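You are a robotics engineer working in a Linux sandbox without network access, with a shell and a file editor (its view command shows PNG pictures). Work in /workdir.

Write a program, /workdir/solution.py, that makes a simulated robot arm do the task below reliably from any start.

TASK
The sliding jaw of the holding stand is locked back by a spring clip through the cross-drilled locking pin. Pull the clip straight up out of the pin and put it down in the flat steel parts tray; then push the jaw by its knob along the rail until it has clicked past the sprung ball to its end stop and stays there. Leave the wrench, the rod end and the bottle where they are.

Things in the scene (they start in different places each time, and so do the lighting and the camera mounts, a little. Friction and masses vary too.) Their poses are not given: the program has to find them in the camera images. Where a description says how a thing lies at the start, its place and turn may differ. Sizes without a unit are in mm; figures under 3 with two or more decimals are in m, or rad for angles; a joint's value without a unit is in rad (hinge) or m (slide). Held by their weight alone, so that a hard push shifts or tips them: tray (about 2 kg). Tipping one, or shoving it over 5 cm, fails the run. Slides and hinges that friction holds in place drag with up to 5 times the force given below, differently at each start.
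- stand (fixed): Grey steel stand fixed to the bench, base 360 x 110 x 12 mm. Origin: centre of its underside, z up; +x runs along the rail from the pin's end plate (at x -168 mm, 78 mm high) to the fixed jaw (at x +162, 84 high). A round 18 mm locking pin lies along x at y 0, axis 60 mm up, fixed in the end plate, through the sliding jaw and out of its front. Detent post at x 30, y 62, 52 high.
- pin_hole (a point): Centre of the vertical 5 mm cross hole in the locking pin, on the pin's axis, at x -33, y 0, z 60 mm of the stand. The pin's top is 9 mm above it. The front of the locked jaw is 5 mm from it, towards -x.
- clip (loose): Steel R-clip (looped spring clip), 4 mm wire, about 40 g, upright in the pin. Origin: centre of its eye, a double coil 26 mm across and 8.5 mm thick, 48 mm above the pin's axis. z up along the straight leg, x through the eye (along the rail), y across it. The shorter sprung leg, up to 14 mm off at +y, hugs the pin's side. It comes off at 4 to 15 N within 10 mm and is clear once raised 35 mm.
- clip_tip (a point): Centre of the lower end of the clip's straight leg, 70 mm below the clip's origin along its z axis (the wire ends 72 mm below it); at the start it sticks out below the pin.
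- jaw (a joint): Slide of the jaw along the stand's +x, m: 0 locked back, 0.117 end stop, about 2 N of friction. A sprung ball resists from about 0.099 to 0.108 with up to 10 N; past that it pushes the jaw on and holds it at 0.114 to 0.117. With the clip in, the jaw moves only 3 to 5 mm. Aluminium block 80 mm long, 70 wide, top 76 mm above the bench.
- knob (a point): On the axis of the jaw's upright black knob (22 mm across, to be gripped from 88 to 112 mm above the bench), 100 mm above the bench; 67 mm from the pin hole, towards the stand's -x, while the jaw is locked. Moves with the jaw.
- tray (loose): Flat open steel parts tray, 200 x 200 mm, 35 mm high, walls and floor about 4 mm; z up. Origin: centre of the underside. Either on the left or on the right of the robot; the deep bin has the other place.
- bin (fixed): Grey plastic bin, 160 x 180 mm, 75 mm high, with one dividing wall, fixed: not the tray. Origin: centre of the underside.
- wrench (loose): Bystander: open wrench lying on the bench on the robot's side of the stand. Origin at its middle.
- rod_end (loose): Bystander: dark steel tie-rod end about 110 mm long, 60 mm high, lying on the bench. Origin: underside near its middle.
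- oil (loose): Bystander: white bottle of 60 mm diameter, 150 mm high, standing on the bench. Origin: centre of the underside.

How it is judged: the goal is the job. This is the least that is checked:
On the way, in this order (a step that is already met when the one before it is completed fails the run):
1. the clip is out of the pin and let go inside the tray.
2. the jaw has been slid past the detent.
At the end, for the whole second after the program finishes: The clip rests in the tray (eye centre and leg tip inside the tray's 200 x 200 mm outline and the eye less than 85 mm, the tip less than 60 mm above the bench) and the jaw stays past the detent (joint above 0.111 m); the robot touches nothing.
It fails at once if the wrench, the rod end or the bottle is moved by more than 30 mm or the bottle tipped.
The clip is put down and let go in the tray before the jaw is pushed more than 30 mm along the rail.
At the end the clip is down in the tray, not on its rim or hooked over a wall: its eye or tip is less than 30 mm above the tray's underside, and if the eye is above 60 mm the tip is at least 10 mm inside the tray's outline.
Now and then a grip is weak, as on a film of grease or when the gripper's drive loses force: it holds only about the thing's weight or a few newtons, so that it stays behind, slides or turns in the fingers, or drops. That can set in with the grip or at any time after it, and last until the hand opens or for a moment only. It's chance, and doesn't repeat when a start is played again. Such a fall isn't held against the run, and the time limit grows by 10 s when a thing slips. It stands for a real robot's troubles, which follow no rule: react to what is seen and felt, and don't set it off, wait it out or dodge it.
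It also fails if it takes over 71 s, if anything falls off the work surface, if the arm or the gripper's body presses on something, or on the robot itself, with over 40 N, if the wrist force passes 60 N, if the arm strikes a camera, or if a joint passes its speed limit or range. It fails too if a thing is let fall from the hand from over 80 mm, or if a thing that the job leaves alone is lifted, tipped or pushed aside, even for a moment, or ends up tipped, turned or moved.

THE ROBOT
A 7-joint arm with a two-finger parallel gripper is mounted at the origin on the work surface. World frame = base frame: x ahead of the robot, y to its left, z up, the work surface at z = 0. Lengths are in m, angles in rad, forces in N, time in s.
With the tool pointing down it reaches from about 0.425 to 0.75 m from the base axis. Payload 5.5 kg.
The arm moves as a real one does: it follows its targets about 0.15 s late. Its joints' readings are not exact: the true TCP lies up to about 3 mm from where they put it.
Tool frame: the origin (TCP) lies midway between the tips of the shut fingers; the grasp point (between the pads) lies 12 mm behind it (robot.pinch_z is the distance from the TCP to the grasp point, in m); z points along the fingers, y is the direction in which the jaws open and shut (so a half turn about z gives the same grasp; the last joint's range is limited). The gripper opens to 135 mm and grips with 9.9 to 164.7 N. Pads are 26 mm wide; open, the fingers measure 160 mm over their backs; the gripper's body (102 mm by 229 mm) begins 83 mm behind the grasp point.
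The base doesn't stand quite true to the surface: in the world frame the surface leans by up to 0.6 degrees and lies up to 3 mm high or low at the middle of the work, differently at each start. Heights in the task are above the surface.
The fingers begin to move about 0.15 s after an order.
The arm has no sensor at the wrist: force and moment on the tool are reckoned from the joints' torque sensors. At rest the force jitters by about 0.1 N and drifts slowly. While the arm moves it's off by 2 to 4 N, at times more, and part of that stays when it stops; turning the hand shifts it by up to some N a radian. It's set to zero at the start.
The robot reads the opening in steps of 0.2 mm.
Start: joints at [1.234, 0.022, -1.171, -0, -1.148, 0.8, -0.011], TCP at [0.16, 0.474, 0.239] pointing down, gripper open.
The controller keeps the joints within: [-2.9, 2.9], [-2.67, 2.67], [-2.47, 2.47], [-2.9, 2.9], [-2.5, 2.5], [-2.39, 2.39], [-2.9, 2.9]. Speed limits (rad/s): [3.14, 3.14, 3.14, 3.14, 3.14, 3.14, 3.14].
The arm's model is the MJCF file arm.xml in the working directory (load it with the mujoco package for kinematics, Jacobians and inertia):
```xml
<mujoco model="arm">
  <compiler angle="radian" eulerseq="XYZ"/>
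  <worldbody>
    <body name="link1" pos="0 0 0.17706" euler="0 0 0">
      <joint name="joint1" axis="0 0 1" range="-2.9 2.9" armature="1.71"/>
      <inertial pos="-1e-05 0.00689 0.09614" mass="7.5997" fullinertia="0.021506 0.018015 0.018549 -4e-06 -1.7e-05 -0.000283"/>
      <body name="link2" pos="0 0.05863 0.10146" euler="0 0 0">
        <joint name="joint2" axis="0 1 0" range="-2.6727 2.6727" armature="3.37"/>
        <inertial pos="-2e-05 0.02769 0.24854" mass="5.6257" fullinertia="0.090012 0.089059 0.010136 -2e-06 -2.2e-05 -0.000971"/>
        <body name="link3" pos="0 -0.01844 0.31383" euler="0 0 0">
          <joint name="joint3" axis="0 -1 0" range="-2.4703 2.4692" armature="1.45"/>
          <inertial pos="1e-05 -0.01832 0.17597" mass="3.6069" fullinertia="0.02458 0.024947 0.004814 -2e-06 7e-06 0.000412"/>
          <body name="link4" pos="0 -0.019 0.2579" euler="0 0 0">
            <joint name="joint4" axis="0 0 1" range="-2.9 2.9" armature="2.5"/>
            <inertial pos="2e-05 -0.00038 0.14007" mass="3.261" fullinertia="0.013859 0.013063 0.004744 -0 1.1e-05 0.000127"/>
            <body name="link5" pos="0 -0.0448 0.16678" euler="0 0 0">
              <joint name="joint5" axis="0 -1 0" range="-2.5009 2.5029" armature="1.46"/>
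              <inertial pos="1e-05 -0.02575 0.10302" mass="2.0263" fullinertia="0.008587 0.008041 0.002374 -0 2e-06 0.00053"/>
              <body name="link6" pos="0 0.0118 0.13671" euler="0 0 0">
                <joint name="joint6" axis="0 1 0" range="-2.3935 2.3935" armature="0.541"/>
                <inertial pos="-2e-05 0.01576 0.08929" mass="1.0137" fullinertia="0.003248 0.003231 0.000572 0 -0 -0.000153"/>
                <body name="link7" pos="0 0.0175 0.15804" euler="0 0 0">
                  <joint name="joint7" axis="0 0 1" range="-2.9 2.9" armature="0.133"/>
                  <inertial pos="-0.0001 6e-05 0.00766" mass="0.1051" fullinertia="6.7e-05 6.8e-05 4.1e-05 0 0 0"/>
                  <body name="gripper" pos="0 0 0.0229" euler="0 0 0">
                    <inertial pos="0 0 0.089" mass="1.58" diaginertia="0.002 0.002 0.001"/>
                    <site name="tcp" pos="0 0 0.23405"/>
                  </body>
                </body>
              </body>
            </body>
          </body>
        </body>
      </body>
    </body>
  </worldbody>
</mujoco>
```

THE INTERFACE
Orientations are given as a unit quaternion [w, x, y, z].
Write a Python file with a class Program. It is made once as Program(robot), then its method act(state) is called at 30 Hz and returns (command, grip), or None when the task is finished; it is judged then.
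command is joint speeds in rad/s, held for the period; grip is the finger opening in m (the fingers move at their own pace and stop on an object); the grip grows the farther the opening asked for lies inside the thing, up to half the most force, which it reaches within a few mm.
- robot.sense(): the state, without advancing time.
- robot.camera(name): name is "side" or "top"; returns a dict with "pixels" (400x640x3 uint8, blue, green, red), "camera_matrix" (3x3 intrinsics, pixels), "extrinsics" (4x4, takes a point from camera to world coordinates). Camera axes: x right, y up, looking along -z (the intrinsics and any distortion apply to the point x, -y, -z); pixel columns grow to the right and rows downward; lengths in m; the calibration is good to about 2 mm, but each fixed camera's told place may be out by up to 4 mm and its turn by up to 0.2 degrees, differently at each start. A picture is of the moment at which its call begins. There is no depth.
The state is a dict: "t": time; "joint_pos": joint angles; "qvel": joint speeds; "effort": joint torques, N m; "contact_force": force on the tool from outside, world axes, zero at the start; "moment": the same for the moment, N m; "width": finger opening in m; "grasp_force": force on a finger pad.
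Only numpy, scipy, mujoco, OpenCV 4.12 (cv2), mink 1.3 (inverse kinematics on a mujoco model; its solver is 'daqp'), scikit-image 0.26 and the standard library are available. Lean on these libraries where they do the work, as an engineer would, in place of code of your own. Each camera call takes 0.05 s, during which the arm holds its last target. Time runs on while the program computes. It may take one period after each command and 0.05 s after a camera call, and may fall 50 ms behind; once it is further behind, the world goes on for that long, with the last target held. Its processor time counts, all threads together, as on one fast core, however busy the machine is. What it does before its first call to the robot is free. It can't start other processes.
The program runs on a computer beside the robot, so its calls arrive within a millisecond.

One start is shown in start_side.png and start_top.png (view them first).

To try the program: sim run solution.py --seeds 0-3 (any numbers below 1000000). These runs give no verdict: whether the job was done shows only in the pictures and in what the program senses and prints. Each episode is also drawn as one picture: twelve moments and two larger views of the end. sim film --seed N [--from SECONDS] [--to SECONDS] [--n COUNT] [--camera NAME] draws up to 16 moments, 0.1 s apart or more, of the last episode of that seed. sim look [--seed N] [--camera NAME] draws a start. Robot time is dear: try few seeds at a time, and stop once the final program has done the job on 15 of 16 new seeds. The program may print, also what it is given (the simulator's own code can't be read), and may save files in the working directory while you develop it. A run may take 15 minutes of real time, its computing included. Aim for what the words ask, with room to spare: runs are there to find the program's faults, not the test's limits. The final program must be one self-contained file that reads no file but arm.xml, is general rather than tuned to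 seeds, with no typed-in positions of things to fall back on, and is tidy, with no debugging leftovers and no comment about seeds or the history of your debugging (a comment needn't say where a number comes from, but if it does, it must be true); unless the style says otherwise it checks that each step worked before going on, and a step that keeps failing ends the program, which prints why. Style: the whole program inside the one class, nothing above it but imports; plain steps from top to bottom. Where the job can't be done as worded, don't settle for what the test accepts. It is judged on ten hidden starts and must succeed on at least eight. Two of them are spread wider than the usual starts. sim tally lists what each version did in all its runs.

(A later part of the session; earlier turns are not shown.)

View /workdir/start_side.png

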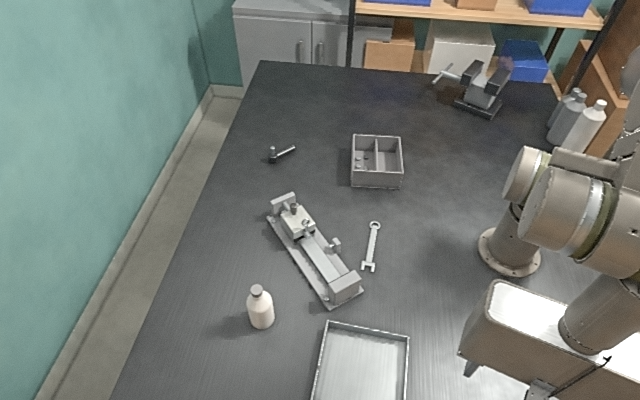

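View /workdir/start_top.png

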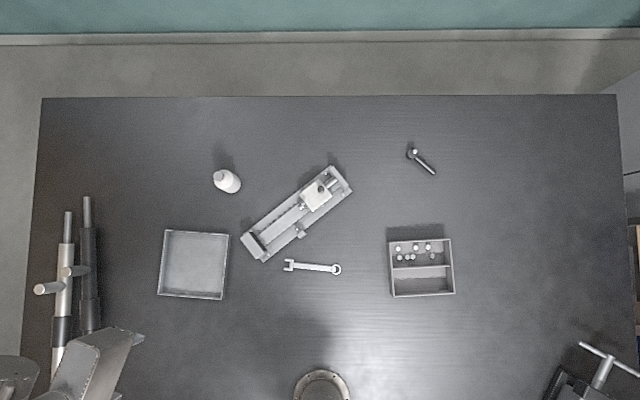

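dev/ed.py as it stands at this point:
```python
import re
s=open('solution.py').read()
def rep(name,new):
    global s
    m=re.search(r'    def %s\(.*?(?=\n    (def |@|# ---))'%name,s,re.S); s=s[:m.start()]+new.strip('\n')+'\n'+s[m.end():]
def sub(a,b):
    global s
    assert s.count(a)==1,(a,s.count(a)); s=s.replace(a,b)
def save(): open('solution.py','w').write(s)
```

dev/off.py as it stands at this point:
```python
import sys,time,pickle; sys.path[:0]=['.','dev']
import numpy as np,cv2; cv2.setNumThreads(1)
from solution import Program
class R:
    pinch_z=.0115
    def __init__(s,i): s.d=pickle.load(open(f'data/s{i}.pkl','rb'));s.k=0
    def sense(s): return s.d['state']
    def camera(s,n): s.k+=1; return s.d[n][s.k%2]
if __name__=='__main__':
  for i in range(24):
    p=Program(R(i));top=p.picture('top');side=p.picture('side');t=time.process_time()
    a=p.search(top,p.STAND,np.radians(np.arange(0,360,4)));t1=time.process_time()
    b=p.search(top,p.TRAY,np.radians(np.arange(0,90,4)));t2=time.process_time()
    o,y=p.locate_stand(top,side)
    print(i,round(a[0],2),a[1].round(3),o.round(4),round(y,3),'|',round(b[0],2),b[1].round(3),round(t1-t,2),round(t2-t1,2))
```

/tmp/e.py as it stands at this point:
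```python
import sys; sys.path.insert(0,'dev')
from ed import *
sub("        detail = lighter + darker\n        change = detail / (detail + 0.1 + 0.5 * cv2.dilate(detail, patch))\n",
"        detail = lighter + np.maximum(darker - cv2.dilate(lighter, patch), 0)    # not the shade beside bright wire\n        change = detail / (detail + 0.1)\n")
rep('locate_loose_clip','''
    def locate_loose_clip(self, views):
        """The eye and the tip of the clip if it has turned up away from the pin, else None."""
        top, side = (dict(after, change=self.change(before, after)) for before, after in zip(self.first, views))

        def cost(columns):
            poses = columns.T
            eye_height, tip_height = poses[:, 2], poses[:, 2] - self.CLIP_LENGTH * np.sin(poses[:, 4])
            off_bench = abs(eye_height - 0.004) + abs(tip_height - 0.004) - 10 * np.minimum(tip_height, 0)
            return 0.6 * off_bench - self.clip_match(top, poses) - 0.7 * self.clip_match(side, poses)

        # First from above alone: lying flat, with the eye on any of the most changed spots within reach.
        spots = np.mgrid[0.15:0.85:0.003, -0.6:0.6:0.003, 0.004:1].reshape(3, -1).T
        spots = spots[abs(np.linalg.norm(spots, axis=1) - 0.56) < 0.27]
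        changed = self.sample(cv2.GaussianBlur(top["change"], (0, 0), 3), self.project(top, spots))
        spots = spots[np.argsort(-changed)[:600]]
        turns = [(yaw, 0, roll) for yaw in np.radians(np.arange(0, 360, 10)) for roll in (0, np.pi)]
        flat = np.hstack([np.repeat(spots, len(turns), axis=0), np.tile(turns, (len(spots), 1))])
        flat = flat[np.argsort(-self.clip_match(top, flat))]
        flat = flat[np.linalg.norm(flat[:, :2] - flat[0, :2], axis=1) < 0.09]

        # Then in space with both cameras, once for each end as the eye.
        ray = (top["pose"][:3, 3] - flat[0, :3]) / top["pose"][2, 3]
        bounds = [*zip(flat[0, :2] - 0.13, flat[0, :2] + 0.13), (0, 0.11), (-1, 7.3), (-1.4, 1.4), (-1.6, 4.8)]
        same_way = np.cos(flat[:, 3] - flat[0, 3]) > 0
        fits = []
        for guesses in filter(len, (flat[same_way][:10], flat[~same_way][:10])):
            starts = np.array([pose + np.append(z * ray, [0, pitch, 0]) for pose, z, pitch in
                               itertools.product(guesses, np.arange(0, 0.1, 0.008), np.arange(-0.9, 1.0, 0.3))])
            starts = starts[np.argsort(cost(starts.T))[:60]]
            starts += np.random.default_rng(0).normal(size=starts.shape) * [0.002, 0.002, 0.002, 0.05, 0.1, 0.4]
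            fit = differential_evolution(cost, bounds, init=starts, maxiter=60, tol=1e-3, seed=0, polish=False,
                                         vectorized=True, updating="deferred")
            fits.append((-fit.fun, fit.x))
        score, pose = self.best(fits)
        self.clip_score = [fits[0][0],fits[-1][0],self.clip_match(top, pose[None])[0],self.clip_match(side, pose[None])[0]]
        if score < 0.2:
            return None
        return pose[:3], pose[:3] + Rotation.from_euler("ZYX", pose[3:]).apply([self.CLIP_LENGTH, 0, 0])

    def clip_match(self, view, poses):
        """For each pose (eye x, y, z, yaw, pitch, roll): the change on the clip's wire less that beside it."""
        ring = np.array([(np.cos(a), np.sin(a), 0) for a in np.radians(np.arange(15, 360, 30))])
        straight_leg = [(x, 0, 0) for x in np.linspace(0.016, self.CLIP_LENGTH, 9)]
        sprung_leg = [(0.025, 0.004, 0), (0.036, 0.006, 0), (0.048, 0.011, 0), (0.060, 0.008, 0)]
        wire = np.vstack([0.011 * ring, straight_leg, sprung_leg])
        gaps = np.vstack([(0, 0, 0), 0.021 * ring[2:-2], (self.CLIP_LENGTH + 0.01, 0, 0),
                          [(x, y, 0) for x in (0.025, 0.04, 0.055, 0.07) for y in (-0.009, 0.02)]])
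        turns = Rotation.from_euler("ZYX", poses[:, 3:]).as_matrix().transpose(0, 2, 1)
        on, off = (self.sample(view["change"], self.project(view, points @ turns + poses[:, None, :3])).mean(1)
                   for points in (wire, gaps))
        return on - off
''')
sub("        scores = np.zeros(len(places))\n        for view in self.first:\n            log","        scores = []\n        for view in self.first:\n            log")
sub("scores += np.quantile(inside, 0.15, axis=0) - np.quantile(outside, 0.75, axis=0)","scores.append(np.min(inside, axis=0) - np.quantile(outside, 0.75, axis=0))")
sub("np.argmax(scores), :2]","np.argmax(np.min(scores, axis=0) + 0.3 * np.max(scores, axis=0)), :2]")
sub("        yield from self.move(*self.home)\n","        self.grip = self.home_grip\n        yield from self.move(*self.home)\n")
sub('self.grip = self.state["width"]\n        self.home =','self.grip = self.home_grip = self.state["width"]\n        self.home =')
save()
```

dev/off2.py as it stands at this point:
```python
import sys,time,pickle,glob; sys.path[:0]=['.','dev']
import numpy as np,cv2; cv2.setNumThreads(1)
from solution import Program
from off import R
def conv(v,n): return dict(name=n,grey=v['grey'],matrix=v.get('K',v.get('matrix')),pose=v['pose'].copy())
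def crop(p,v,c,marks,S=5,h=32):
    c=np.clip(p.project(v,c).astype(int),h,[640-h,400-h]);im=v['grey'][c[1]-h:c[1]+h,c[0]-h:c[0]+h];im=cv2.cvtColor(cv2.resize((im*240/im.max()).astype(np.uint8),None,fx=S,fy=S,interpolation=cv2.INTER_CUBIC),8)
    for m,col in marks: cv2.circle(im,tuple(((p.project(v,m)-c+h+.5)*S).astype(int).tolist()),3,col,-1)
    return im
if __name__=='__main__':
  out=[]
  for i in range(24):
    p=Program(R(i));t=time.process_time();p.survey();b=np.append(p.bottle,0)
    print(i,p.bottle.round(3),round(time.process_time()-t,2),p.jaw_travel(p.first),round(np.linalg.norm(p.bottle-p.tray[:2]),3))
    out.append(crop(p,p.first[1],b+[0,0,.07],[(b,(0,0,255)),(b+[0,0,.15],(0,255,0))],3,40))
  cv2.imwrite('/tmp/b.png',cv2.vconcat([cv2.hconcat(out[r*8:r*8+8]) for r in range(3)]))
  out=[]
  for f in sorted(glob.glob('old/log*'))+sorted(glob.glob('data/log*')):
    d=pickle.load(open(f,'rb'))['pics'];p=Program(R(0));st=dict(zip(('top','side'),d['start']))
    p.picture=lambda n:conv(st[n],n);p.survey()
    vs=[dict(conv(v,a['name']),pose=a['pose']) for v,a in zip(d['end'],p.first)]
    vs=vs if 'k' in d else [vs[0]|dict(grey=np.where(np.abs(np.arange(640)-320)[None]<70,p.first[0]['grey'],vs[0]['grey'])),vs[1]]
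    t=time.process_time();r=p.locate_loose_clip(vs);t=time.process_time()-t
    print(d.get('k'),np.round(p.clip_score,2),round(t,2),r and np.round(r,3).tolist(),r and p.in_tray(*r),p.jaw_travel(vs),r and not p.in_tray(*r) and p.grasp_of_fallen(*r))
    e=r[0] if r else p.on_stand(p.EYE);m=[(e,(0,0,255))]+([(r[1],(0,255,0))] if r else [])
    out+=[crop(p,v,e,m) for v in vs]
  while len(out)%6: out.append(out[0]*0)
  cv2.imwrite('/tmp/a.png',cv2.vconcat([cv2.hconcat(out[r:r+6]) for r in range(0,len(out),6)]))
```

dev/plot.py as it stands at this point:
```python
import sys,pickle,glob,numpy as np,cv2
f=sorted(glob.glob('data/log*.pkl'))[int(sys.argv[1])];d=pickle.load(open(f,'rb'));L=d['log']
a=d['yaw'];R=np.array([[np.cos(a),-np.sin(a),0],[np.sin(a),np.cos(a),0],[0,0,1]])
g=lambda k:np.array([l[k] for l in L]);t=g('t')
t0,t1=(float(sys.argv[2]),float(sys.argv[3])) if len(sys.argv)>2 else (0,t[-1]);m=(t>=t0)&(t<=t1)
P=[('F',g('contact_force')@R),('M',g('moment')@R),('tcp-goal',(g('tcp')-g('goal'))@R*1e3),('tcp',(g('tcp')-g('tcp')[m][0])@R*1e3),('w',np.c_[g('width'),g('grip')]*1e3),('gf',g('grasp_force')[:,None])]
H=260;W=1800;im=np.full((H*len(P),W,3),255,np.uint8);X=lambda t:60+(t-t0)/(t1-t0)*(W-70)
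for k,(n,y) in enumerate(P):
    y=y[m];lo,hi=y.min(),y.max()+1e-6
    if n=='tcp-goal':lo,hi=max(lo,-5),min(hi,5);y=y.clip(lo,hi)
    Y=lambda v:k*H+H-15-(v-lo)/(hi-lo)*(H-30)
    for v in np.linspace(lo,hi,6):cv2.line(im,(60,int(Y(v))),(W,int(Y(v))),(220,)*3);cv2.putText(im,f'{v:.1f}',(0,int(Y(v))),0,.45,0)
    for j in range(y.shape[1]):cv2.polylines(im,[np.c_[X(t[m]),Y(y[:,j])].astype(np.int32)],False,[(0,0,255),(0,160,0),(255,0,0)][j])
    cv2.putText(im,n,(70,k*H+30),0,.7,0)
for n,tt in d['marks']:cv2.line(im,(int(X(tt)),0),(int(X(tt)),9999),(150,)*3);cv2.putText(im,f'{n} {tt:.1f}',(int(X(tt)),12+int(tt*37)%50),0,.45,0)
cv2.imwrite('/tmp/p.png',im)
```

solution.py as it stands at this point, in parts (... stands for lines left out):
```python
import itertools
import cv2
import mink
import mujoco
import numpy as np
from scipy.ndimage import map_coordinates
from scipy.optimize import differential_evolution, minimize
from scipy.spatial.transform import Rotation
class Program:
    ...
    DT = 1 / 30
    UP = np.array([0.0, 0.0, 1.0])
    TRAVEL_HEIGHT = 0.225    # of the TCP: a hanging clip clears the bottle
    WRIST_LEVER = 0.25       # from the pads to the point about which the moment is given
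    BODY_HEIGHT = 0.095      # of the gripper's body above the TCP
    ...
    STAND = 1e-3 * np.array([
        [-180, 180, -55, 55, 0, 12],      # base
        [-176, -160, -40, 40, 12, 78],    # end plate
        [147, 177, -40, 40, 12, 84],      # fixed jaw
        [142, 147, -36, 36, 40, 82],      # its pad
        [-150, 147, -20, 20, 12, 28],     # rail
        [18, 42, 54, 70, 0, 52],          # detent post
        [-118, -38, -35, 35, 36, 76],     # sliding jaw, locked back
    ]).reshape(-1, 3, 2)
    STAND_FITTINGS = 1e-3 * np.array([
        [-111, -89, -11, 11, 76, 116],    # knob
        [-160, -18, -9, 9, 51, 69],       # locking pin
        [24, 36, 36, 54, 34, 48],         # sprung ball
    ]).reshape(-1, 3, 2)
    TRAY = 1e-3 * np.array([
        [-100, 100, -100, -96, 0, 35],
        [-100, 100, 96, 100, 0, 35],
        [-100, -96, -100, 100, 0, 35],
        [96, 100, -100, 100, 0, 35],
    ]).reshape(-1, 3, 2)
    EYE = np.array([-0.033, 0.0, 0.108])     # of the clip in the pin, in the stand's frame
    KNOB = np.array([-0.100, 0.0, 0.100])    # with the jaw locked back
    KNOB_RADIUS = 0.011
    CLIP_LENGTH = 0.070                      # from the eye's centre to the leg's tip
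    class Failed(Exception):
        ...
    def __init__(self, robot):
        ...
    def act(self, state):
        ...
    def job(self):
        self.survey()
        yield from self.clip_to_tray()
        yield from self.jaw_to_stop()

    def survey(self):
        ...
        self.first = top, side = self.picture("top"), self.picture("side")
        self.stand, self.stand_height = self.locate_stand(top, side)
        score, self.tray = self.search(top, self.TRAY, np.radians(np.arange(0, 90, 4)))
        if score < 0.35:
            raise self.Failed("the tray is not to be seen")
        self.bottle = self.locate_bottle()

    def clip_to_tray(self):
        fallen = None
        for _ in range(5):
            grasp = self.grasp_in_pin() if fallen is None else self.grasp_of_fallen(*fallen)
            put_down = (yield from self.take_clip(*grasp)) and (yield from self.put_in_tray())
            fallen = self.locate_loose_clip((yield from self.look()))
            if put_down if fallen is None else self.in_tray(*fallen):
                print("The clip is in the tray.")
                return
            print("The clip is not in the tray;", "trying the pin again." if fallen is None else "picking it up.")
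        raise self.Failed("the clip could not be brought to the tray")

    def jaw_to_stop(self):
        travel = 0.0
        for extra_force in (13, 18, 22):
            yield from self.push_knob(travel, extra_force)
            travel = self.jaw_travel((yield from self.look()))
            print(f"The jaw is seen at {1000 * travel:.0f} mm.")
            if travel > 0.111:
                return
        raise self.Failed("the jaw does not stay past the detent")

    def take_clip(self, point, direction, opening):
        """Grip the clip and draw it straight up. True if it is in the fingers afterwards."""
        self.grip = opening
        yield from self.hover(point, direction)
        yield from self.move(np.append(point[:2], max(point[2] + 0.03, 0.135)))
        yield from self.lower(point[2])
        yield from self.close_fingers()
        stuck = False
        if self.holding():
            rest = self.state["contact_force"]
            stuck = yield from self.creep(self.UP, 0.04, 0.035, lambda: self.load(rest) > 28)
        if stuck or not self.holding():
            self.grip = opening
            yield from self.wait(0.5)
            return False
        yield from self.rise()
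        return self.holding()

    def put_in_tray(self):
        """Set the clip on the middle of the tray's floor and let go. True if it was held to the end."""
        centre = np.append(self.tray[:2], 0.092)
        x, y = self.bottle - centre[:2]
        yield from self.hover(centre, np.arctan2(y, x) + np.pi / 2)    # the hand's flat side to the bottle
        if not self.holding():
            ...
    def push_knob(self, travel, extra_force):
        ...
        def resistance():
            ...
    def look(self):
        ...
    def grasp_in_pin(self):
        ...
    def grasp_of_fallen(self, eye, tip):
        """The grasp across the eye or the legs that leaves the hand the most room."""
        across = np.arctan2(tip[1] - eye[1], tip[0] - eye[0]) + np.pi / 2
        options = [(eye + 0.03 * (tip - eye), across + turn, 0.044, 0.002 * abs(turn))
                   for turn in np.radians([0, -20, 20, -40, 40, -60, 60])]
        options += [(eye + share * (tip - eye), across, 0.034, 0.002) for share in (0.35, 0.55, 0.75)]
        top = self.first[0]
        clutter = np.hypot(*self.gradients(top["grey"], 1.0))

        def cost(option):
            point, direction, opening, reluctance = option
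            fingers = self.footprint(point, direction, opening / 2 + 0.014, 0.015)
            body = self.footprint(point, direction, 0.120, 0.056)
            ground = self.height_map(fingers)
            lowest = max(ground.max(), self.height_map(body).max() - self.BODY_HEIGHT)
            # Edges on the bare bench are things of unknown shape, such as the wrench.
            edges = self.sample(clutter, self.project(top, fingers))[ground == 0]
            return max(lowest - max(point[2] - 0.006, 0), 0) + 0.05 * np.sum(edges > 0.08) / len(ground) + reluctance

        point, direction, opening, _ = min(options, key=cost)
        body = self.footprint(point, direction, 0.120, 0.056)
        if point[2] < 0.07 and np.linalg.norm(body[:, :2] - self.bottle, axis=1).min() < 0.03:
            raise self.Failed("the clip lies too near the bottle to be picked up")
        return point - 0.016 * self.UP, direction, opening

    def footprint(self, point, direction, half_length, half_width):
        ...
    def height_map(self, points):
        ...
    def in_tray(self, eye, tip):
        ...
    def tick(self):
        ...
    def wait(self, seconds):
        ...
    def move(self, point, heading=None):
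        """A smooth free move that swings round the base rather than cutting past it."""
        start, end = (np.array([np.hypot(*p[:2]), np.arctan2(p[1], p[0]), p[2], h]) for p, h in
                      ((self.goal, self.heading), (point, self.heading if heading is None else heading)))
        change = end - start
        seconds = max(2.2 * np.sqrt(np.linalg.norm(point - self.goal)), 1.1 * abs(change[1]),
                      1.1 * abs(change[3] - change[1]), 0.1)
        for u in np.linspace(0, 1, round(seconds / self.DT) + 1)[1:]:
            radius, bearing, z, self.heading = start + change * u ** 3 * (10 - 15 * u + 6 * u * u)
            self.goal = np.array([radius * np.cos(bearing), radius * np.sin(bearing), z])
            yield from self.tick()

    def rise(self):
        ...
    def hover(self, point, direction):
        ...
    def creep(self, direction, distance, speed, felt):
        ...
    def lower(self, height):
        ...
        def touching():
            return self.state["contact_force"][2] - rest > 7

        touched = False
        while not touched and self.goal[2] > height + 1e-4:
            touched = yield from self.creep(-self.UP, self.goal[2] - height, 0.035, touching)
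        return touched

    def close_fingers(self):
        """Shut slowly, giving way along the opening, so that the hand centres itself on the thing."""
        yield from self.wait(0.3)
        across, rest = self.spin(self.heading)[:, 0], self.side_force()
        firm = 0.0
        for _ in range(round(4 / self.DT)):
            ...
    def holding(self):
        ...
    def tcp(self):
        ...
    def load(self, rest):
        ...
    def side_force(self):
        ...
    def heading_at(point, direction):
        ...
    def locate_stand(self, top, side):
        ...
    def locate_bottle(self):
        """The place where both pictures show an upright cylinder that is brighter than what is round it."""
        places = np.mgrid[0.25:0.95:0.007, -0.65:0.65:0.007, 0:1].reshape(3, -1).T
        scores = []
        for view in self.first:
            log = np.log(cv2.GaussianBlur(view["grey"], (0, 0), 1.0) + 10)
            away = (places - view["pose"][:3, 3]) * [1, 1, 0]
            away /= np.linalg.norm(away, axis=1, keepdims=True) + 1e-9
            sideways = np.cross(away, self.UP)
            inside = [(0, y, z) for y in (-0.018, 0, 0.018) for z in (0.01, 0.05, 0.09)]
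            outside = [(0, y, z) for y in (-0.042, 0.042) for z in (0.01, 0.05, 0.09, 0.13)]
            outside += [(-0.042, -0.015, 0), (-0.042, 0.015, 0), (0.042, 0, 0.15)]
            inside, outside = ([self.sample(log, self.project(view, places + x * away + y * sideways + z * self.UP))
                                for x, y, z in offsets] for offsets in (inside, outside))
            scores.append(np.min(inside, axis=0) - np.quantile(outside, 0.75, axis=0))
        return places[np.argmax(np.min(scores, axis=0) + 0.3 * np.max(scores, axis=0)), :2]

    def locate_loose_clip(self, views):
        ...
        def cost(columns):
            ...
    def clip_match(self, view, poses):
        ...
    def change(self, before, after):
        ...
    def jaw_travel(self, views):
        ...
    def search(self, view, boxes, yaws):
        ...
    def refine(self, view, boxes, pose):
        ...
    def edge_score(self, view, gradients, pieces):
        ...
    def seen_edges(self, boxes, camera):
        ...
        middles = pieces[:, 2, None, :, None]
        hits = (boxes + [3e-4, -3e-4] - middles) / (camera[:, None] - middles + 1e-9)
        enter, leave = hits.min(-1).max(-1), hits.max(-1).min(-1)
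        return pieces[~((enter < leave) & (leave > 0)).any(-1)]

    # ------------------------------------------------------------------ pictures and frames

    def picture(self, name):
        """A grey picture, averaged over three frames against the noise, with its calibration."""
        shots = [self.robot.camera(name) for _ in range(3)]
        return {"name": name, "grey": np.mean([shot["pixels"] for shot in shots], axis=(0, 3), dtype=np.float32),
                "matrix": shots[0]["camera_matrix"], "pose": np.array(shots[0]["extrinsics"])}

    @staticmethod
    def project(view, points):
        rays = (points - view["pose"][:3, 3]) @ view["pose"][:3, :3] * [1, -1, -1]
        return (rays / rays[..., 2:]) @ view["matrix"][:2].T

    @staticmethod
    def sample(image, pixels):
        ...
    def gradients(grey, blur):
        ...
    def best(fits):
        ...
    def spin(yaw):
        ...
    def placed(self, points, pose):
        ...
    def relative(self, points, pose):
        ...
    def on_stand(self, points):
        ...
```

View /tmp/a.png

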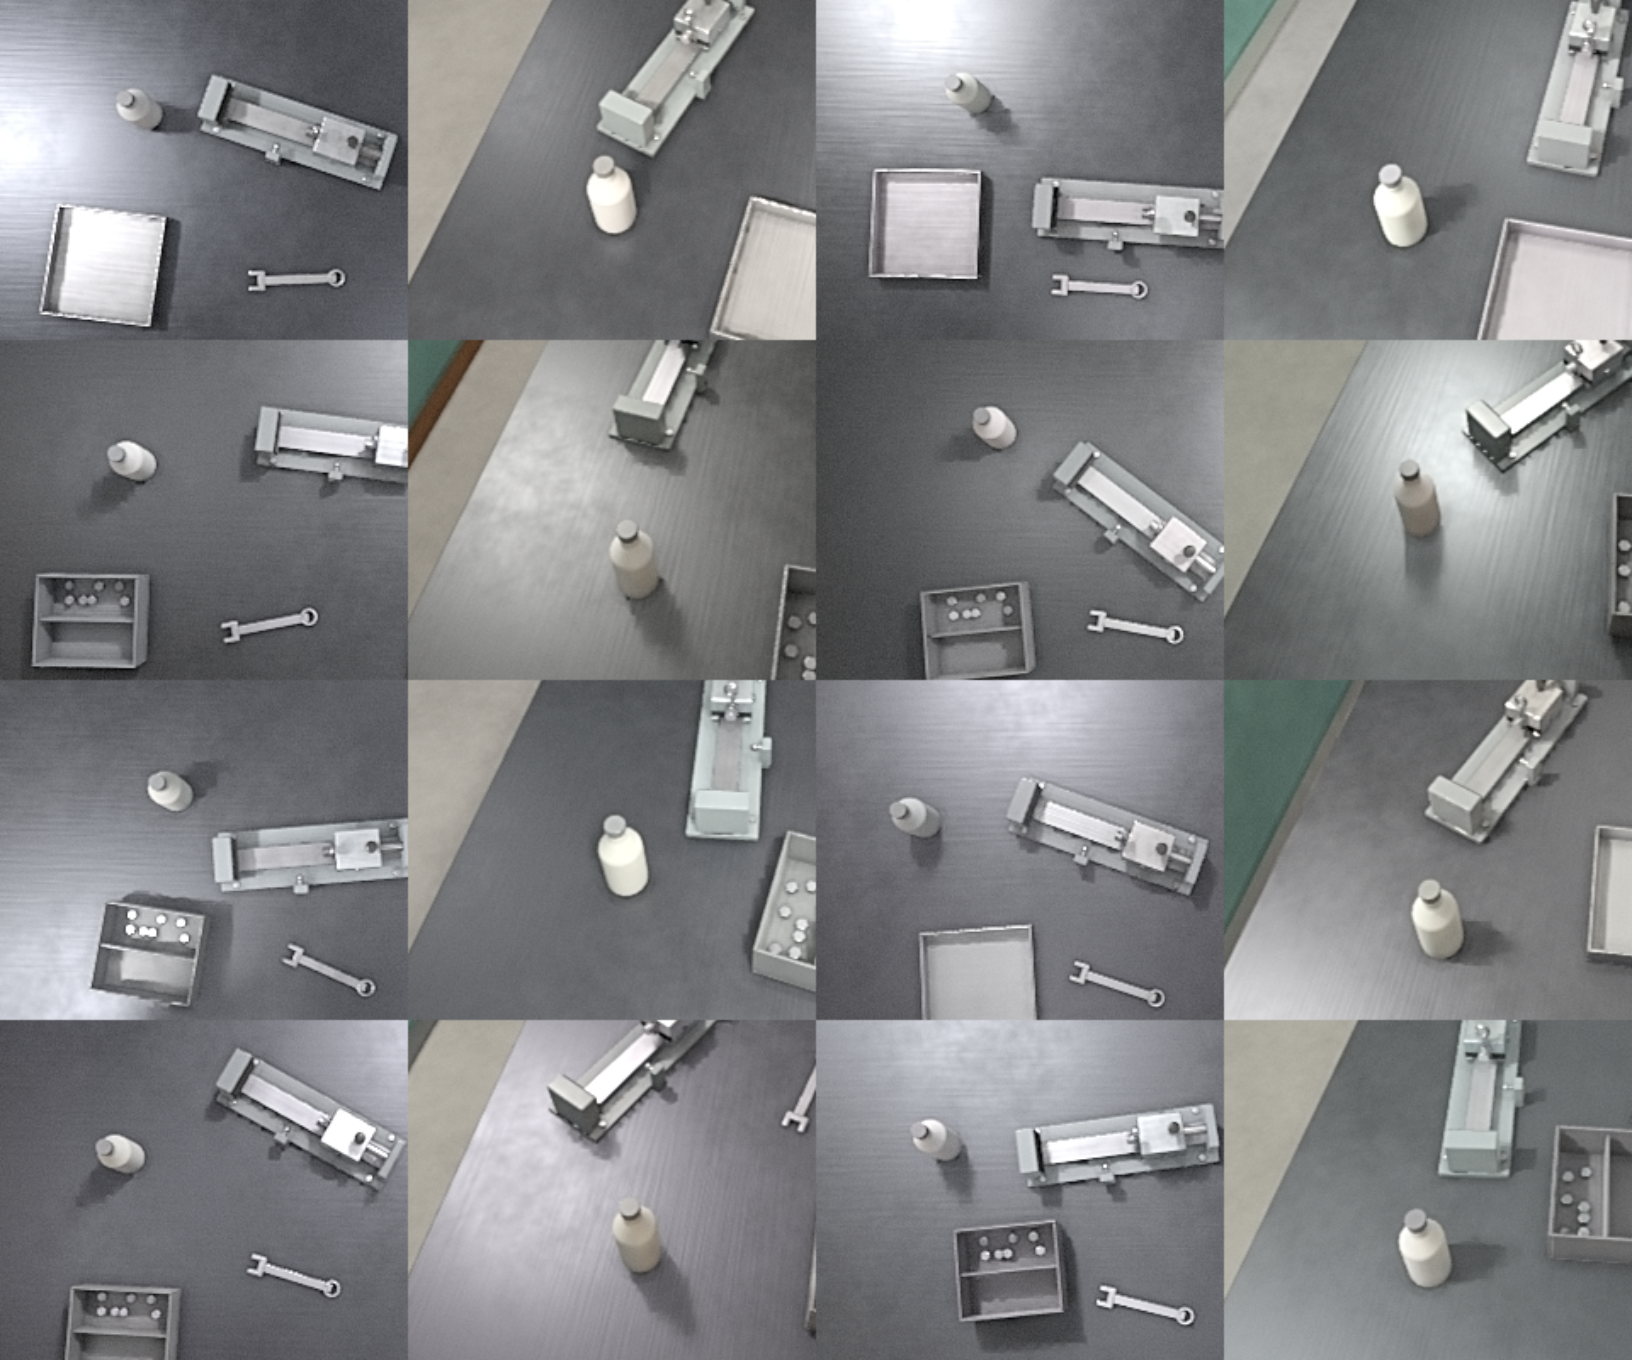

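```bash
cd /workdir; cat > /tmp/e.py <<'E'
import sys; sys.path.insert(0,'dev')
from ed import *
sub('''that is brighter than what is round it."""''','''that is warmer in hue than what is round it."""''')
sub('''            log = np.log(cv2.GaussianBlur(view["grey"], (0, 0), 1.0) + 10)
''','''            blue, green, red = cv2.split(np.log(cv2.GaussianBlur(view["colour"], (0, 0), 1.2) + 10))
            cream = red - blue + 0.1 * green
''')
sub("self.sample(log, self.project(view, places + x","self.sample(cream, self.project(view, places + x")
sub("np.min(inside, axis=0) - np.quantile","np.quantile(inside, 0.2, axis=0) - np.quantile")
sub("np.min(scores, axis=0) + 0.3 * np.max(scores, axis=0)","np.min(scores, axis=0) + 0.3 * np.max(scores, axis=0)")
rep('picture','''
    def picture(self, name):
        """A picture, averaged over three frames against the noise, with its calibration."""
        shots = [self.robot.camera(name) for _ in range(3)]
        colour = np.mean([shot["pixels"] for shot in shots], axis=0, dtype=np.float32)
        return {"name": name, "colour": colour, "grey": colour.mean(axis=2),
                "matrix": shots[0]["camera_matrix"], "pose": np.array(shots[0]["extrinsics"])}
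''')
sub("point - 0.016 * self.UP","point - 0.025 * self.UP")
sub("if score < 0.2:","if score < least_score:")
sub("def locate_loose_clip(self, views):","def locate_loose_clip(self, views, least_score=0.4):")
save()
E
python /tmp/e.py; sed -i "s/dict(name=n,grey/dict(name=n,colour=v.get('colour',np.dstack([v['grey']]*3)),grey/" dev/off2.py; OMP_NUM_THREADS=1 python dev/off2.py | head -24
cat > dev/ik.py <<'E'
from off import *
for r in (.3,.34,.38,.45,.6,.75,.8,.85):
  for z in (0,.09,.225):
    p=Program(R(0));qs=[]
    t=np.array([r*.9,-r*.436,z])
    for g in (p.hover(t,1.5),p.move(t),p.wait(.3)):
        for v,_ in g: qs.append(abs(v).max())
    T=p.target.get_transform_frame_to_world('tcp','site')
    print(r,z,p.target.q.round(2),round(max(qs),2),(1e3*(T.translation()-t)).round(1),T.rotation().as_matrix()[2,2].round(4))
E
python dev/ik.py
```

```text
0 [0.656 0.351] 0.84 0.0 0.745
1 [0.642 0.365] 0.85 0.0 0.227
2 [0.691 0.323] 0.81 0.0 0.287
3 [0.712 0.295] 0.81 0.0 0.232
4 [0.705 0.323] 0.77 0.0 0.259
5 [0.642 0.295] 0.82 0.0 0.635
6 [0.663 0.323] 0.79 0.0 0.339
7 [0.642 0.344] 0.82 0.0 0.751
8 [0.621 0.309] 0.81 0.001 0.243
9 [0.726 0.323] 0.82 0.0 0.407
10 [0.74 0.33] 0.82 0.0 0.812
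11 [0.656 0.288] 0.81 0.0 0.719
12 [0.649 0.33 ] 0.85 0.001 0.765
13 [0.726 0.281] 0.85 0.0 0.698
14 [0.656 0.302] 0.85 0.0 0.557
15 [0.642 0.33 ] 0.83 0.0 0.7
16 [0.719 0.274] 0.86 0.0 0.77
17 [0.67  0.288] 0.82 0.0 0.742
18 [0.698 0.281] 0.84 0.0 0.369
19 [0.67  0.288] 0.85 0.0 0.601
20 [0.656 0.288] 0.87 0.0 0.753
21 [0.663 0.379] 0.86 0.001 0.325
22 [0.621 0.358] 0.86 0.0 0.765
23 [0.677 0.372] 0.84 0.0 0.869
0.3 0 [-0.47 -0.54 -2.12  0.   -1.29  0.28 -0.4 ] 1.71 [0. 0. 0.] -1.0
0.3 0.09 [-0.47 -0.57 -1.94  0.   -1.37  0.41 -0.4 ] 1.71 [-0.  0. -0.] -1.0
0.3 0.225 [-0.47 -0.52 -1.6  -0.   -1.42  0.63 -0.4 ] 1.71 [0. 0. 0.] -1.0
0.34 0 [-0.47 -0.41 -2.03  0.   -1.23  0.3  -0.4 ] 1.71 [-0.  0. -0.] -1.0
0.34 0.09 [-0.47 -0.45 -1.86  0.   -1.31  0.43 -0.4 ] 1.71 [0. 0. 0.] -1.0
0.34 0.225 [-0.47 -0.41 -1.54 -0.   -1.37  0.65 -0.4 ] 1.71 [-0.  0. -0.] -1.0
0.38 0 [-0.47 -0.28 -1.93  0.   -1.17  0.32 -0.4 ] 1.71 [-0.  0. -0.] -1.0
0.38 0.09 [-0.47 -0.33 -1.77  0.   -1.25  0.45 -0.4 ] 1.71 [-0.  0.  0.] -1.0
0.38 0.225 [-0.47 -0.31 -1.47 -0.   -1.31  0.67 -0.4 ] 1.71 [ 0. -0.  0.] -1.0
0.45 0 [-0.46 -0.07 -1.75  0.   -1.09  0.37 -0.39] 1.7 [ 0. -0.  0.] -1.0
0.45 0.09 [-0.46 -0.12 -1.61  0.   -1.16  0.5  -0.39] 1.7 [-0.  0.  0.] -1.0
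0.45 0.225 [-0.46 -0.12 -1.32 -0.   -1.21  0.72 -0.39] 1.7 [ 0. -0.  0.] -1.0
0.6 0 [-0.46  0.35 -1.32  0.   -0.92  0.55 -0.39] 1.59 [0. 0. 0.] -1.0
0.6 0.09 [-0.46  0.3  -1.2   0.   -0.97  0.67 -0.39] 1.59 [-0.  0.  0.] -1.0
0.6 0.225 [-0.46  0.3  -0.92 -0.   -1.    0.92 -0.39] 1.59 [ 0. -0. -0.] -1.0
0.75 0 [-0.46  0.78 -0.78 -0.   -0.71  0.87 -0.39] 1.49 [-0.  0.  0.] -1.0
0.75 0.09 [-0.46  0.76 -0.65 -0.   -0.72  1.01 -0.39] 1.49 [-0.  0.  0.] -1.0
0.75 0.225 [-0.46  0.83 -0.31  0.   -0.64  1.36 -0.39] 1.49 [-0.  0. -0.] -1.0
0.8 0 [-0.46  0.88 -0.79  0.   -0.04  1.43 -0.39] 2.2 [-0. -0.  0.] -1.0
0.8 0.09 [-0.46  0.87 -0.68  0.    0.08  1.68 -0.39] 2.2 [ 0.  0. -0.] -1.0
0.8 0.225 [-0.46  1.12 -0.03  0.   -0.03  1.96 -0.39] 2.2 [-1.8  0.9 -0.9] -1.0
0.85 0 [-0.46  1.22 -0.38 -0.    0.32  1.87 -0.39] 2.2 [ 0. -0.  0.] -1.0
0.85 0.09 [-0.46  1.34  0.06  0.   -0.05  1.8  -0.39] 2.2 [-2.7  1.3 -0.8] -1.0
0.85 0.225 [-0.46  1.15 -0.02  0.   -0.    1.93 -0.39] 2.2 [-25.7  12.5 -12. ] -0.999
```

```bash
cd /workdir; cat > /tmp/e.py <<'E'
import sys; sys.path.insert(0,'dev')
from ed import *
rep('clip_to_tray','''
    def clip_to_tray(self):
        fallen = None
        for attempt in range(5):
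            grasp = self.grasp_in_pin() if fallen is None else self.grasp_of_fallen(*fallen)
            put_down = (yield from self.take_clip(*grasp)) and (yield from self.put_in_tray())
            views = yield from self.look()
            # Once a second try has come up empty, a fainter sighting is worth following.
            fallen = self.locate_loose_clip(views, least_score=0.4 if put_down or attempt == 0 else 0.3)
            if fallen is not None and self.in_tray(*fallen):
                print("The clip is seen in the tray.")
                return
            if fallen is None and put_down:
                print("The clip was set down in the tray, though the cameras cannot make it out.")
                return
            print("The clip is not in the tray:", "trying the pin again." if fallen is None else "picking it up.")
        raise self.Failed("the clip could not be brought to the tray")
''')
sub("views, least_score=0.4):","views, least_score):")
sub('''            self.goal = np.array([radius * np.cos(bearing), radius * np.sin(bearing), z])
''','''            ceiling = max(self.TRAVEL_HEIGHT - 2 * max(radius - 0.765, 0), 0.16)    # keeps the elbow bent far out
            self.goal = np.array([radius * np.cos(bearing), radius * np.sin(bearing),
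                                  z if radius < 0.765 else min(z, ceiling)])
''')
save()
E
python /tmp/e.py; sed -i 's/locate_loose_clip(vs)/locate_loose_clip(vs,.4)/' dev/off2.py; mkdir -p old/drop1; mv data/log* old/drop1; rmdir data/k*
cat > dev/logged.py <<'E'
import sys,pickle,time; sys.path.insert(0,'/workdir')
import numpy as np
import solution
class Program(solution.Program):
    def __init__(s,r):
        s.log=[];s.marks=[];s.looks=[];super().__init__(r)
    def dump(s): pickle.dump(dict(log=s.log,marks=s.marks,first=s.first,looks=s.looks,yaw=s.stand[2],stand=s.stand,sh=s.stand_height,tray=s.tray,bottle=s.bottle),open(f'data/log{s.stand[0]:.4f}.pkl','wb'))
    def act(s,st):
        o=super().act(st)
        s.log.append(dict(st,goal=s.goal.copy(),tcp=s.tcp(),grip=s.grip,q=s.target.q.copy()))
        if o is None: s.dump();print('log',f'{s.stand[0]:.4f}','bottle',s.bottle.round(2))
        return o
    def wrap(name):
        def f(s,*a):
            r=yield from getattr(solution.Program,name)(s,*a)
            s.marks.append((name,s.state['t']))
            if name=='look': s.looks.append(r)
            else: print(f"{s.state['t']:.1f} {name} -> {r} w={s.state['width']*1e3:.1f} gf={s.state['grasp_force']:.0f} tcp={s.tcp().round(3)}")
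            return r
        return f
    for n in ('take_clip','put_in_tray','push_knob','look','lower','close_fingers'): locals()[n]=wrap(n)
    def locate_loose_clip(s,*a,**k):
        r=super().locate_loose_clip(*a,**k);print('   clip',np.round(s.clip_score,2),r and np.round(r,3).tolist());return r
E
sed -i "s/f=sorted(glob.glob('data\/log\*.pkl'))\[int(sys.argv\[1\])\]/f=f'data\/log{sys.argv[1]}.pkl'/" dev/plot.py
sim run dev/logged.py --seeds 10-13
```

```text
seed 10: ran (31.28 s, 1.28 s of it while the program computed)
  peaks (forces smoothed over 0.04 s; joint_speed as a share of its limit): {'wrist_N': 25.65, 'joint_speed': 0.53}
  printed:
    5.3 lower -> False w=36.0 gf=0 tcp=[ 0.569 -0.129  0.1  ]
    7.1 close_fingers -> None w=7.5 gf=82 tcp=[ 0.568 -0.129  0.094]
    8.9 take_clip -> True w=7.5 gf=82 tcp=[ 0.569 -0.129  0.221]
    12.2 lower -> True w=7.5 gf=82 tcp=[ 0.343 -0.36   0.063]
    13.1 put_in_tray -> True w=52.4 gf=0 tcp=[ 0.343 -0.36   0.062]
       clip [0.57 0.49 0.43 0.21] [[0.379, -0.297, 0.0], [0.339, -0.353, 0.014]]
    The clip is seen in the tray.
    21.3 lower -> False w=50.1 gf=0 tcp=[ 0.526 -0.181  0.098]
    26.6 push_knob -> None w=50.2 gf=3 tcp=[ 0.609 -0.08   0.09 ]
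    The jaw is seen at 117 mm.
    log 0.5887 bottle [0.66 0.29]
seed 11: ran (31.48 s, 1.35 s of it while the program computed)
  peaks (forces smoothed over 0.04 s; joint_speed as a share of its limit): {'wrist_N': 25.6, 'joint_speed': 0.53}
  printed:
    5.3 lower -> False w=36.0 gf=0 tcp=[ 0.638 -0.043  0.102]
    7.1 close_fingers -> None w=7.5 gf=82 tcp=[ 0.638 -0.043  0.095]
    8.9 take_clip -> True w=7.5 gf=82 tcp=[ 0.638 -0.043  0.223]
    12.4 lower -> True w=7.5 gf=82 tcp=[ 0.474 -0.415  0.063]
    13.3 put_in_tray -> True w=52.4 gf=0 tcp=[ 0.475 -0.416  0.062]
       clip [0.44 0.38 0.28 0.25] [[0.506, -0.342, 0.021], [0.481, -0.404, 0.0]]
    The clip is seen in the tray.
    21.4 lower -> False w=50.1 gf=0 tcp=[ 0.598 -0.097  0.099]
    26.9 push_knob -> None w=50.1 gf=0 tcp=[0.676 0.01  0.091]
    The jaw is seen at 117 mm.
    log 0.6567 bottle [0.65 0.33]
seed 12: ran (30.95 s, 1.28 s of it while the program computed)
  peaks (forces smoothed over 0.04 s; joint_speed as a share of its limit): {'wrist_N': 19.45, 'joint_speed': 0.54}
  printed:
    5.2 lower -> False w=36.0 gf=0 tcp=[ 0.5   -0.086  0.1  ]
    7.1 close_fingers -> None w=7.5 gf=82 tcp=[ 0.5   -0.088  0.095]
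    8.9 take_clip -> True w=7.5 gf=82 tcp=[ 0.5   -0.088  0.22 ]
    12.3 lower -> True w=7.5 gf=82 tcp=[ 0.374 -0.395  0.063]
    13.2 put_in_tray -> True w=52.4 gf=0 tcp=[ 0.375 -0.396  0.062]
       clip [0.89 0.69 0.56 0.48] [[0.425, -0.324, 0.016], [0.372, -0.37, 0.007]]
    The clip is seen in the tray.
    21.4 lower -> False w=50.1 gf=0 tcp=[ 0.488 -0.153  0.099]
    26.4 push_knob -> None w=50.1 gf=0 tcp=[ 0.51  -0.026  0.091]
    The jaw is seen at 116 mm.
    log 0.5052 bottle [0.74 0.33]
seed 13: ran (31.08 s, 1.25 s of it while the program computed)
  peaks (forces smoothed over 0.04 s; joint_speed as a share of its limit): {'wrist_N': 26.51, 'joint_speed': 0.53}
  printed:
    5.2 lower -> False w=36.0 gf=0 tcp=[0.635 0.008 0.102]
    7.0 close_fingers -> None w=7.5 gf=82 tcp=[0.634 0.008 0.095]
    8.8 take_clip -> True w=7.5 gf=82 tcp=[0.635 0.008 0.223]
    12.3 lower -> True w=7.5 gf=82 tcp=[ 0.486 -0.374  0.062]
    13.2 put_in_tray -> True w=52.4 gf=0 tcp=[ 0.486 -0.375  0.061]
       clip [0.62 0.54 0.5  0.18] [[0.515, -0.298, 0.013], [0.476, -0.355, 0.006]]
    The clip is seen in the tray.
    21.1 lower -> False w=50.1 gf=0 tcp=[ 0.602 -0.05   0.099]
    26.5 push_knob -> None w=50.2 gf=1 tcp=[0.666 0.064 0.091]
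    The jaw is seen at 116 mm.
    log 0.6499 bottle [0.73 0.28]
seed 10 drawn, picture: /workdir/pics/film_38_10.png
seed 11 drawn, picture: /workdir/pics/film_38_11.png
seed 12 drawn, picture: /workdir/pics/film_38_12.png
seed 13 drawn, picture: /workdir/pics/film_38_13.png
4 run
```

View /workdir/pics/film_38_11.png

```bash
cd /workdir; python dev/plot.py 0.6567 4 28; sim film --seed 11 --from 12 --to 14 --n 12
```

View /tmp/p.png

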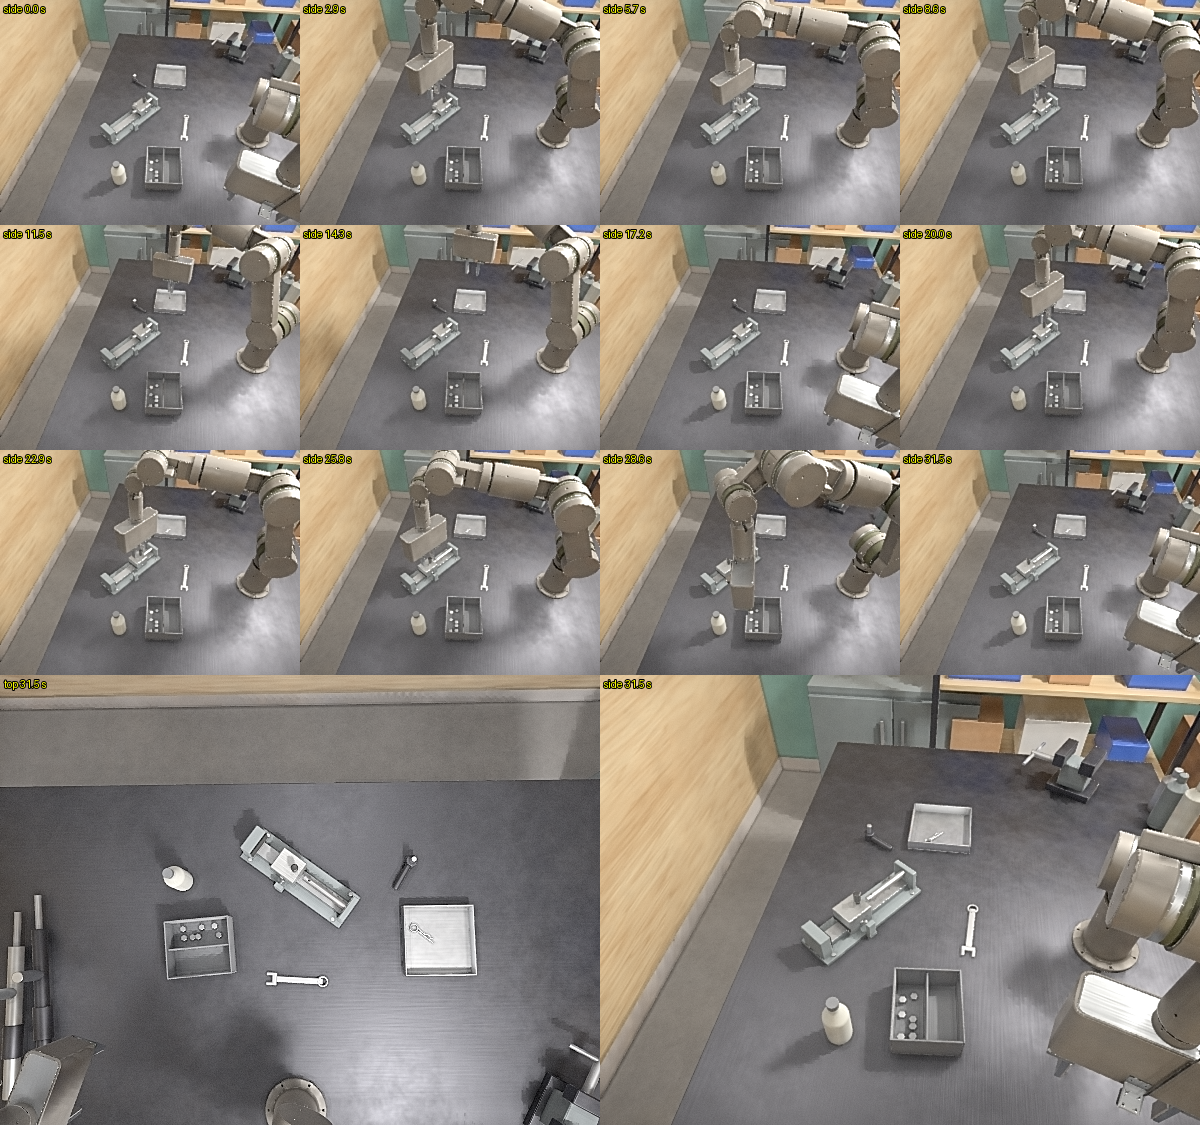

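```text
picture: /workdir/pics/part_1_11.png
```

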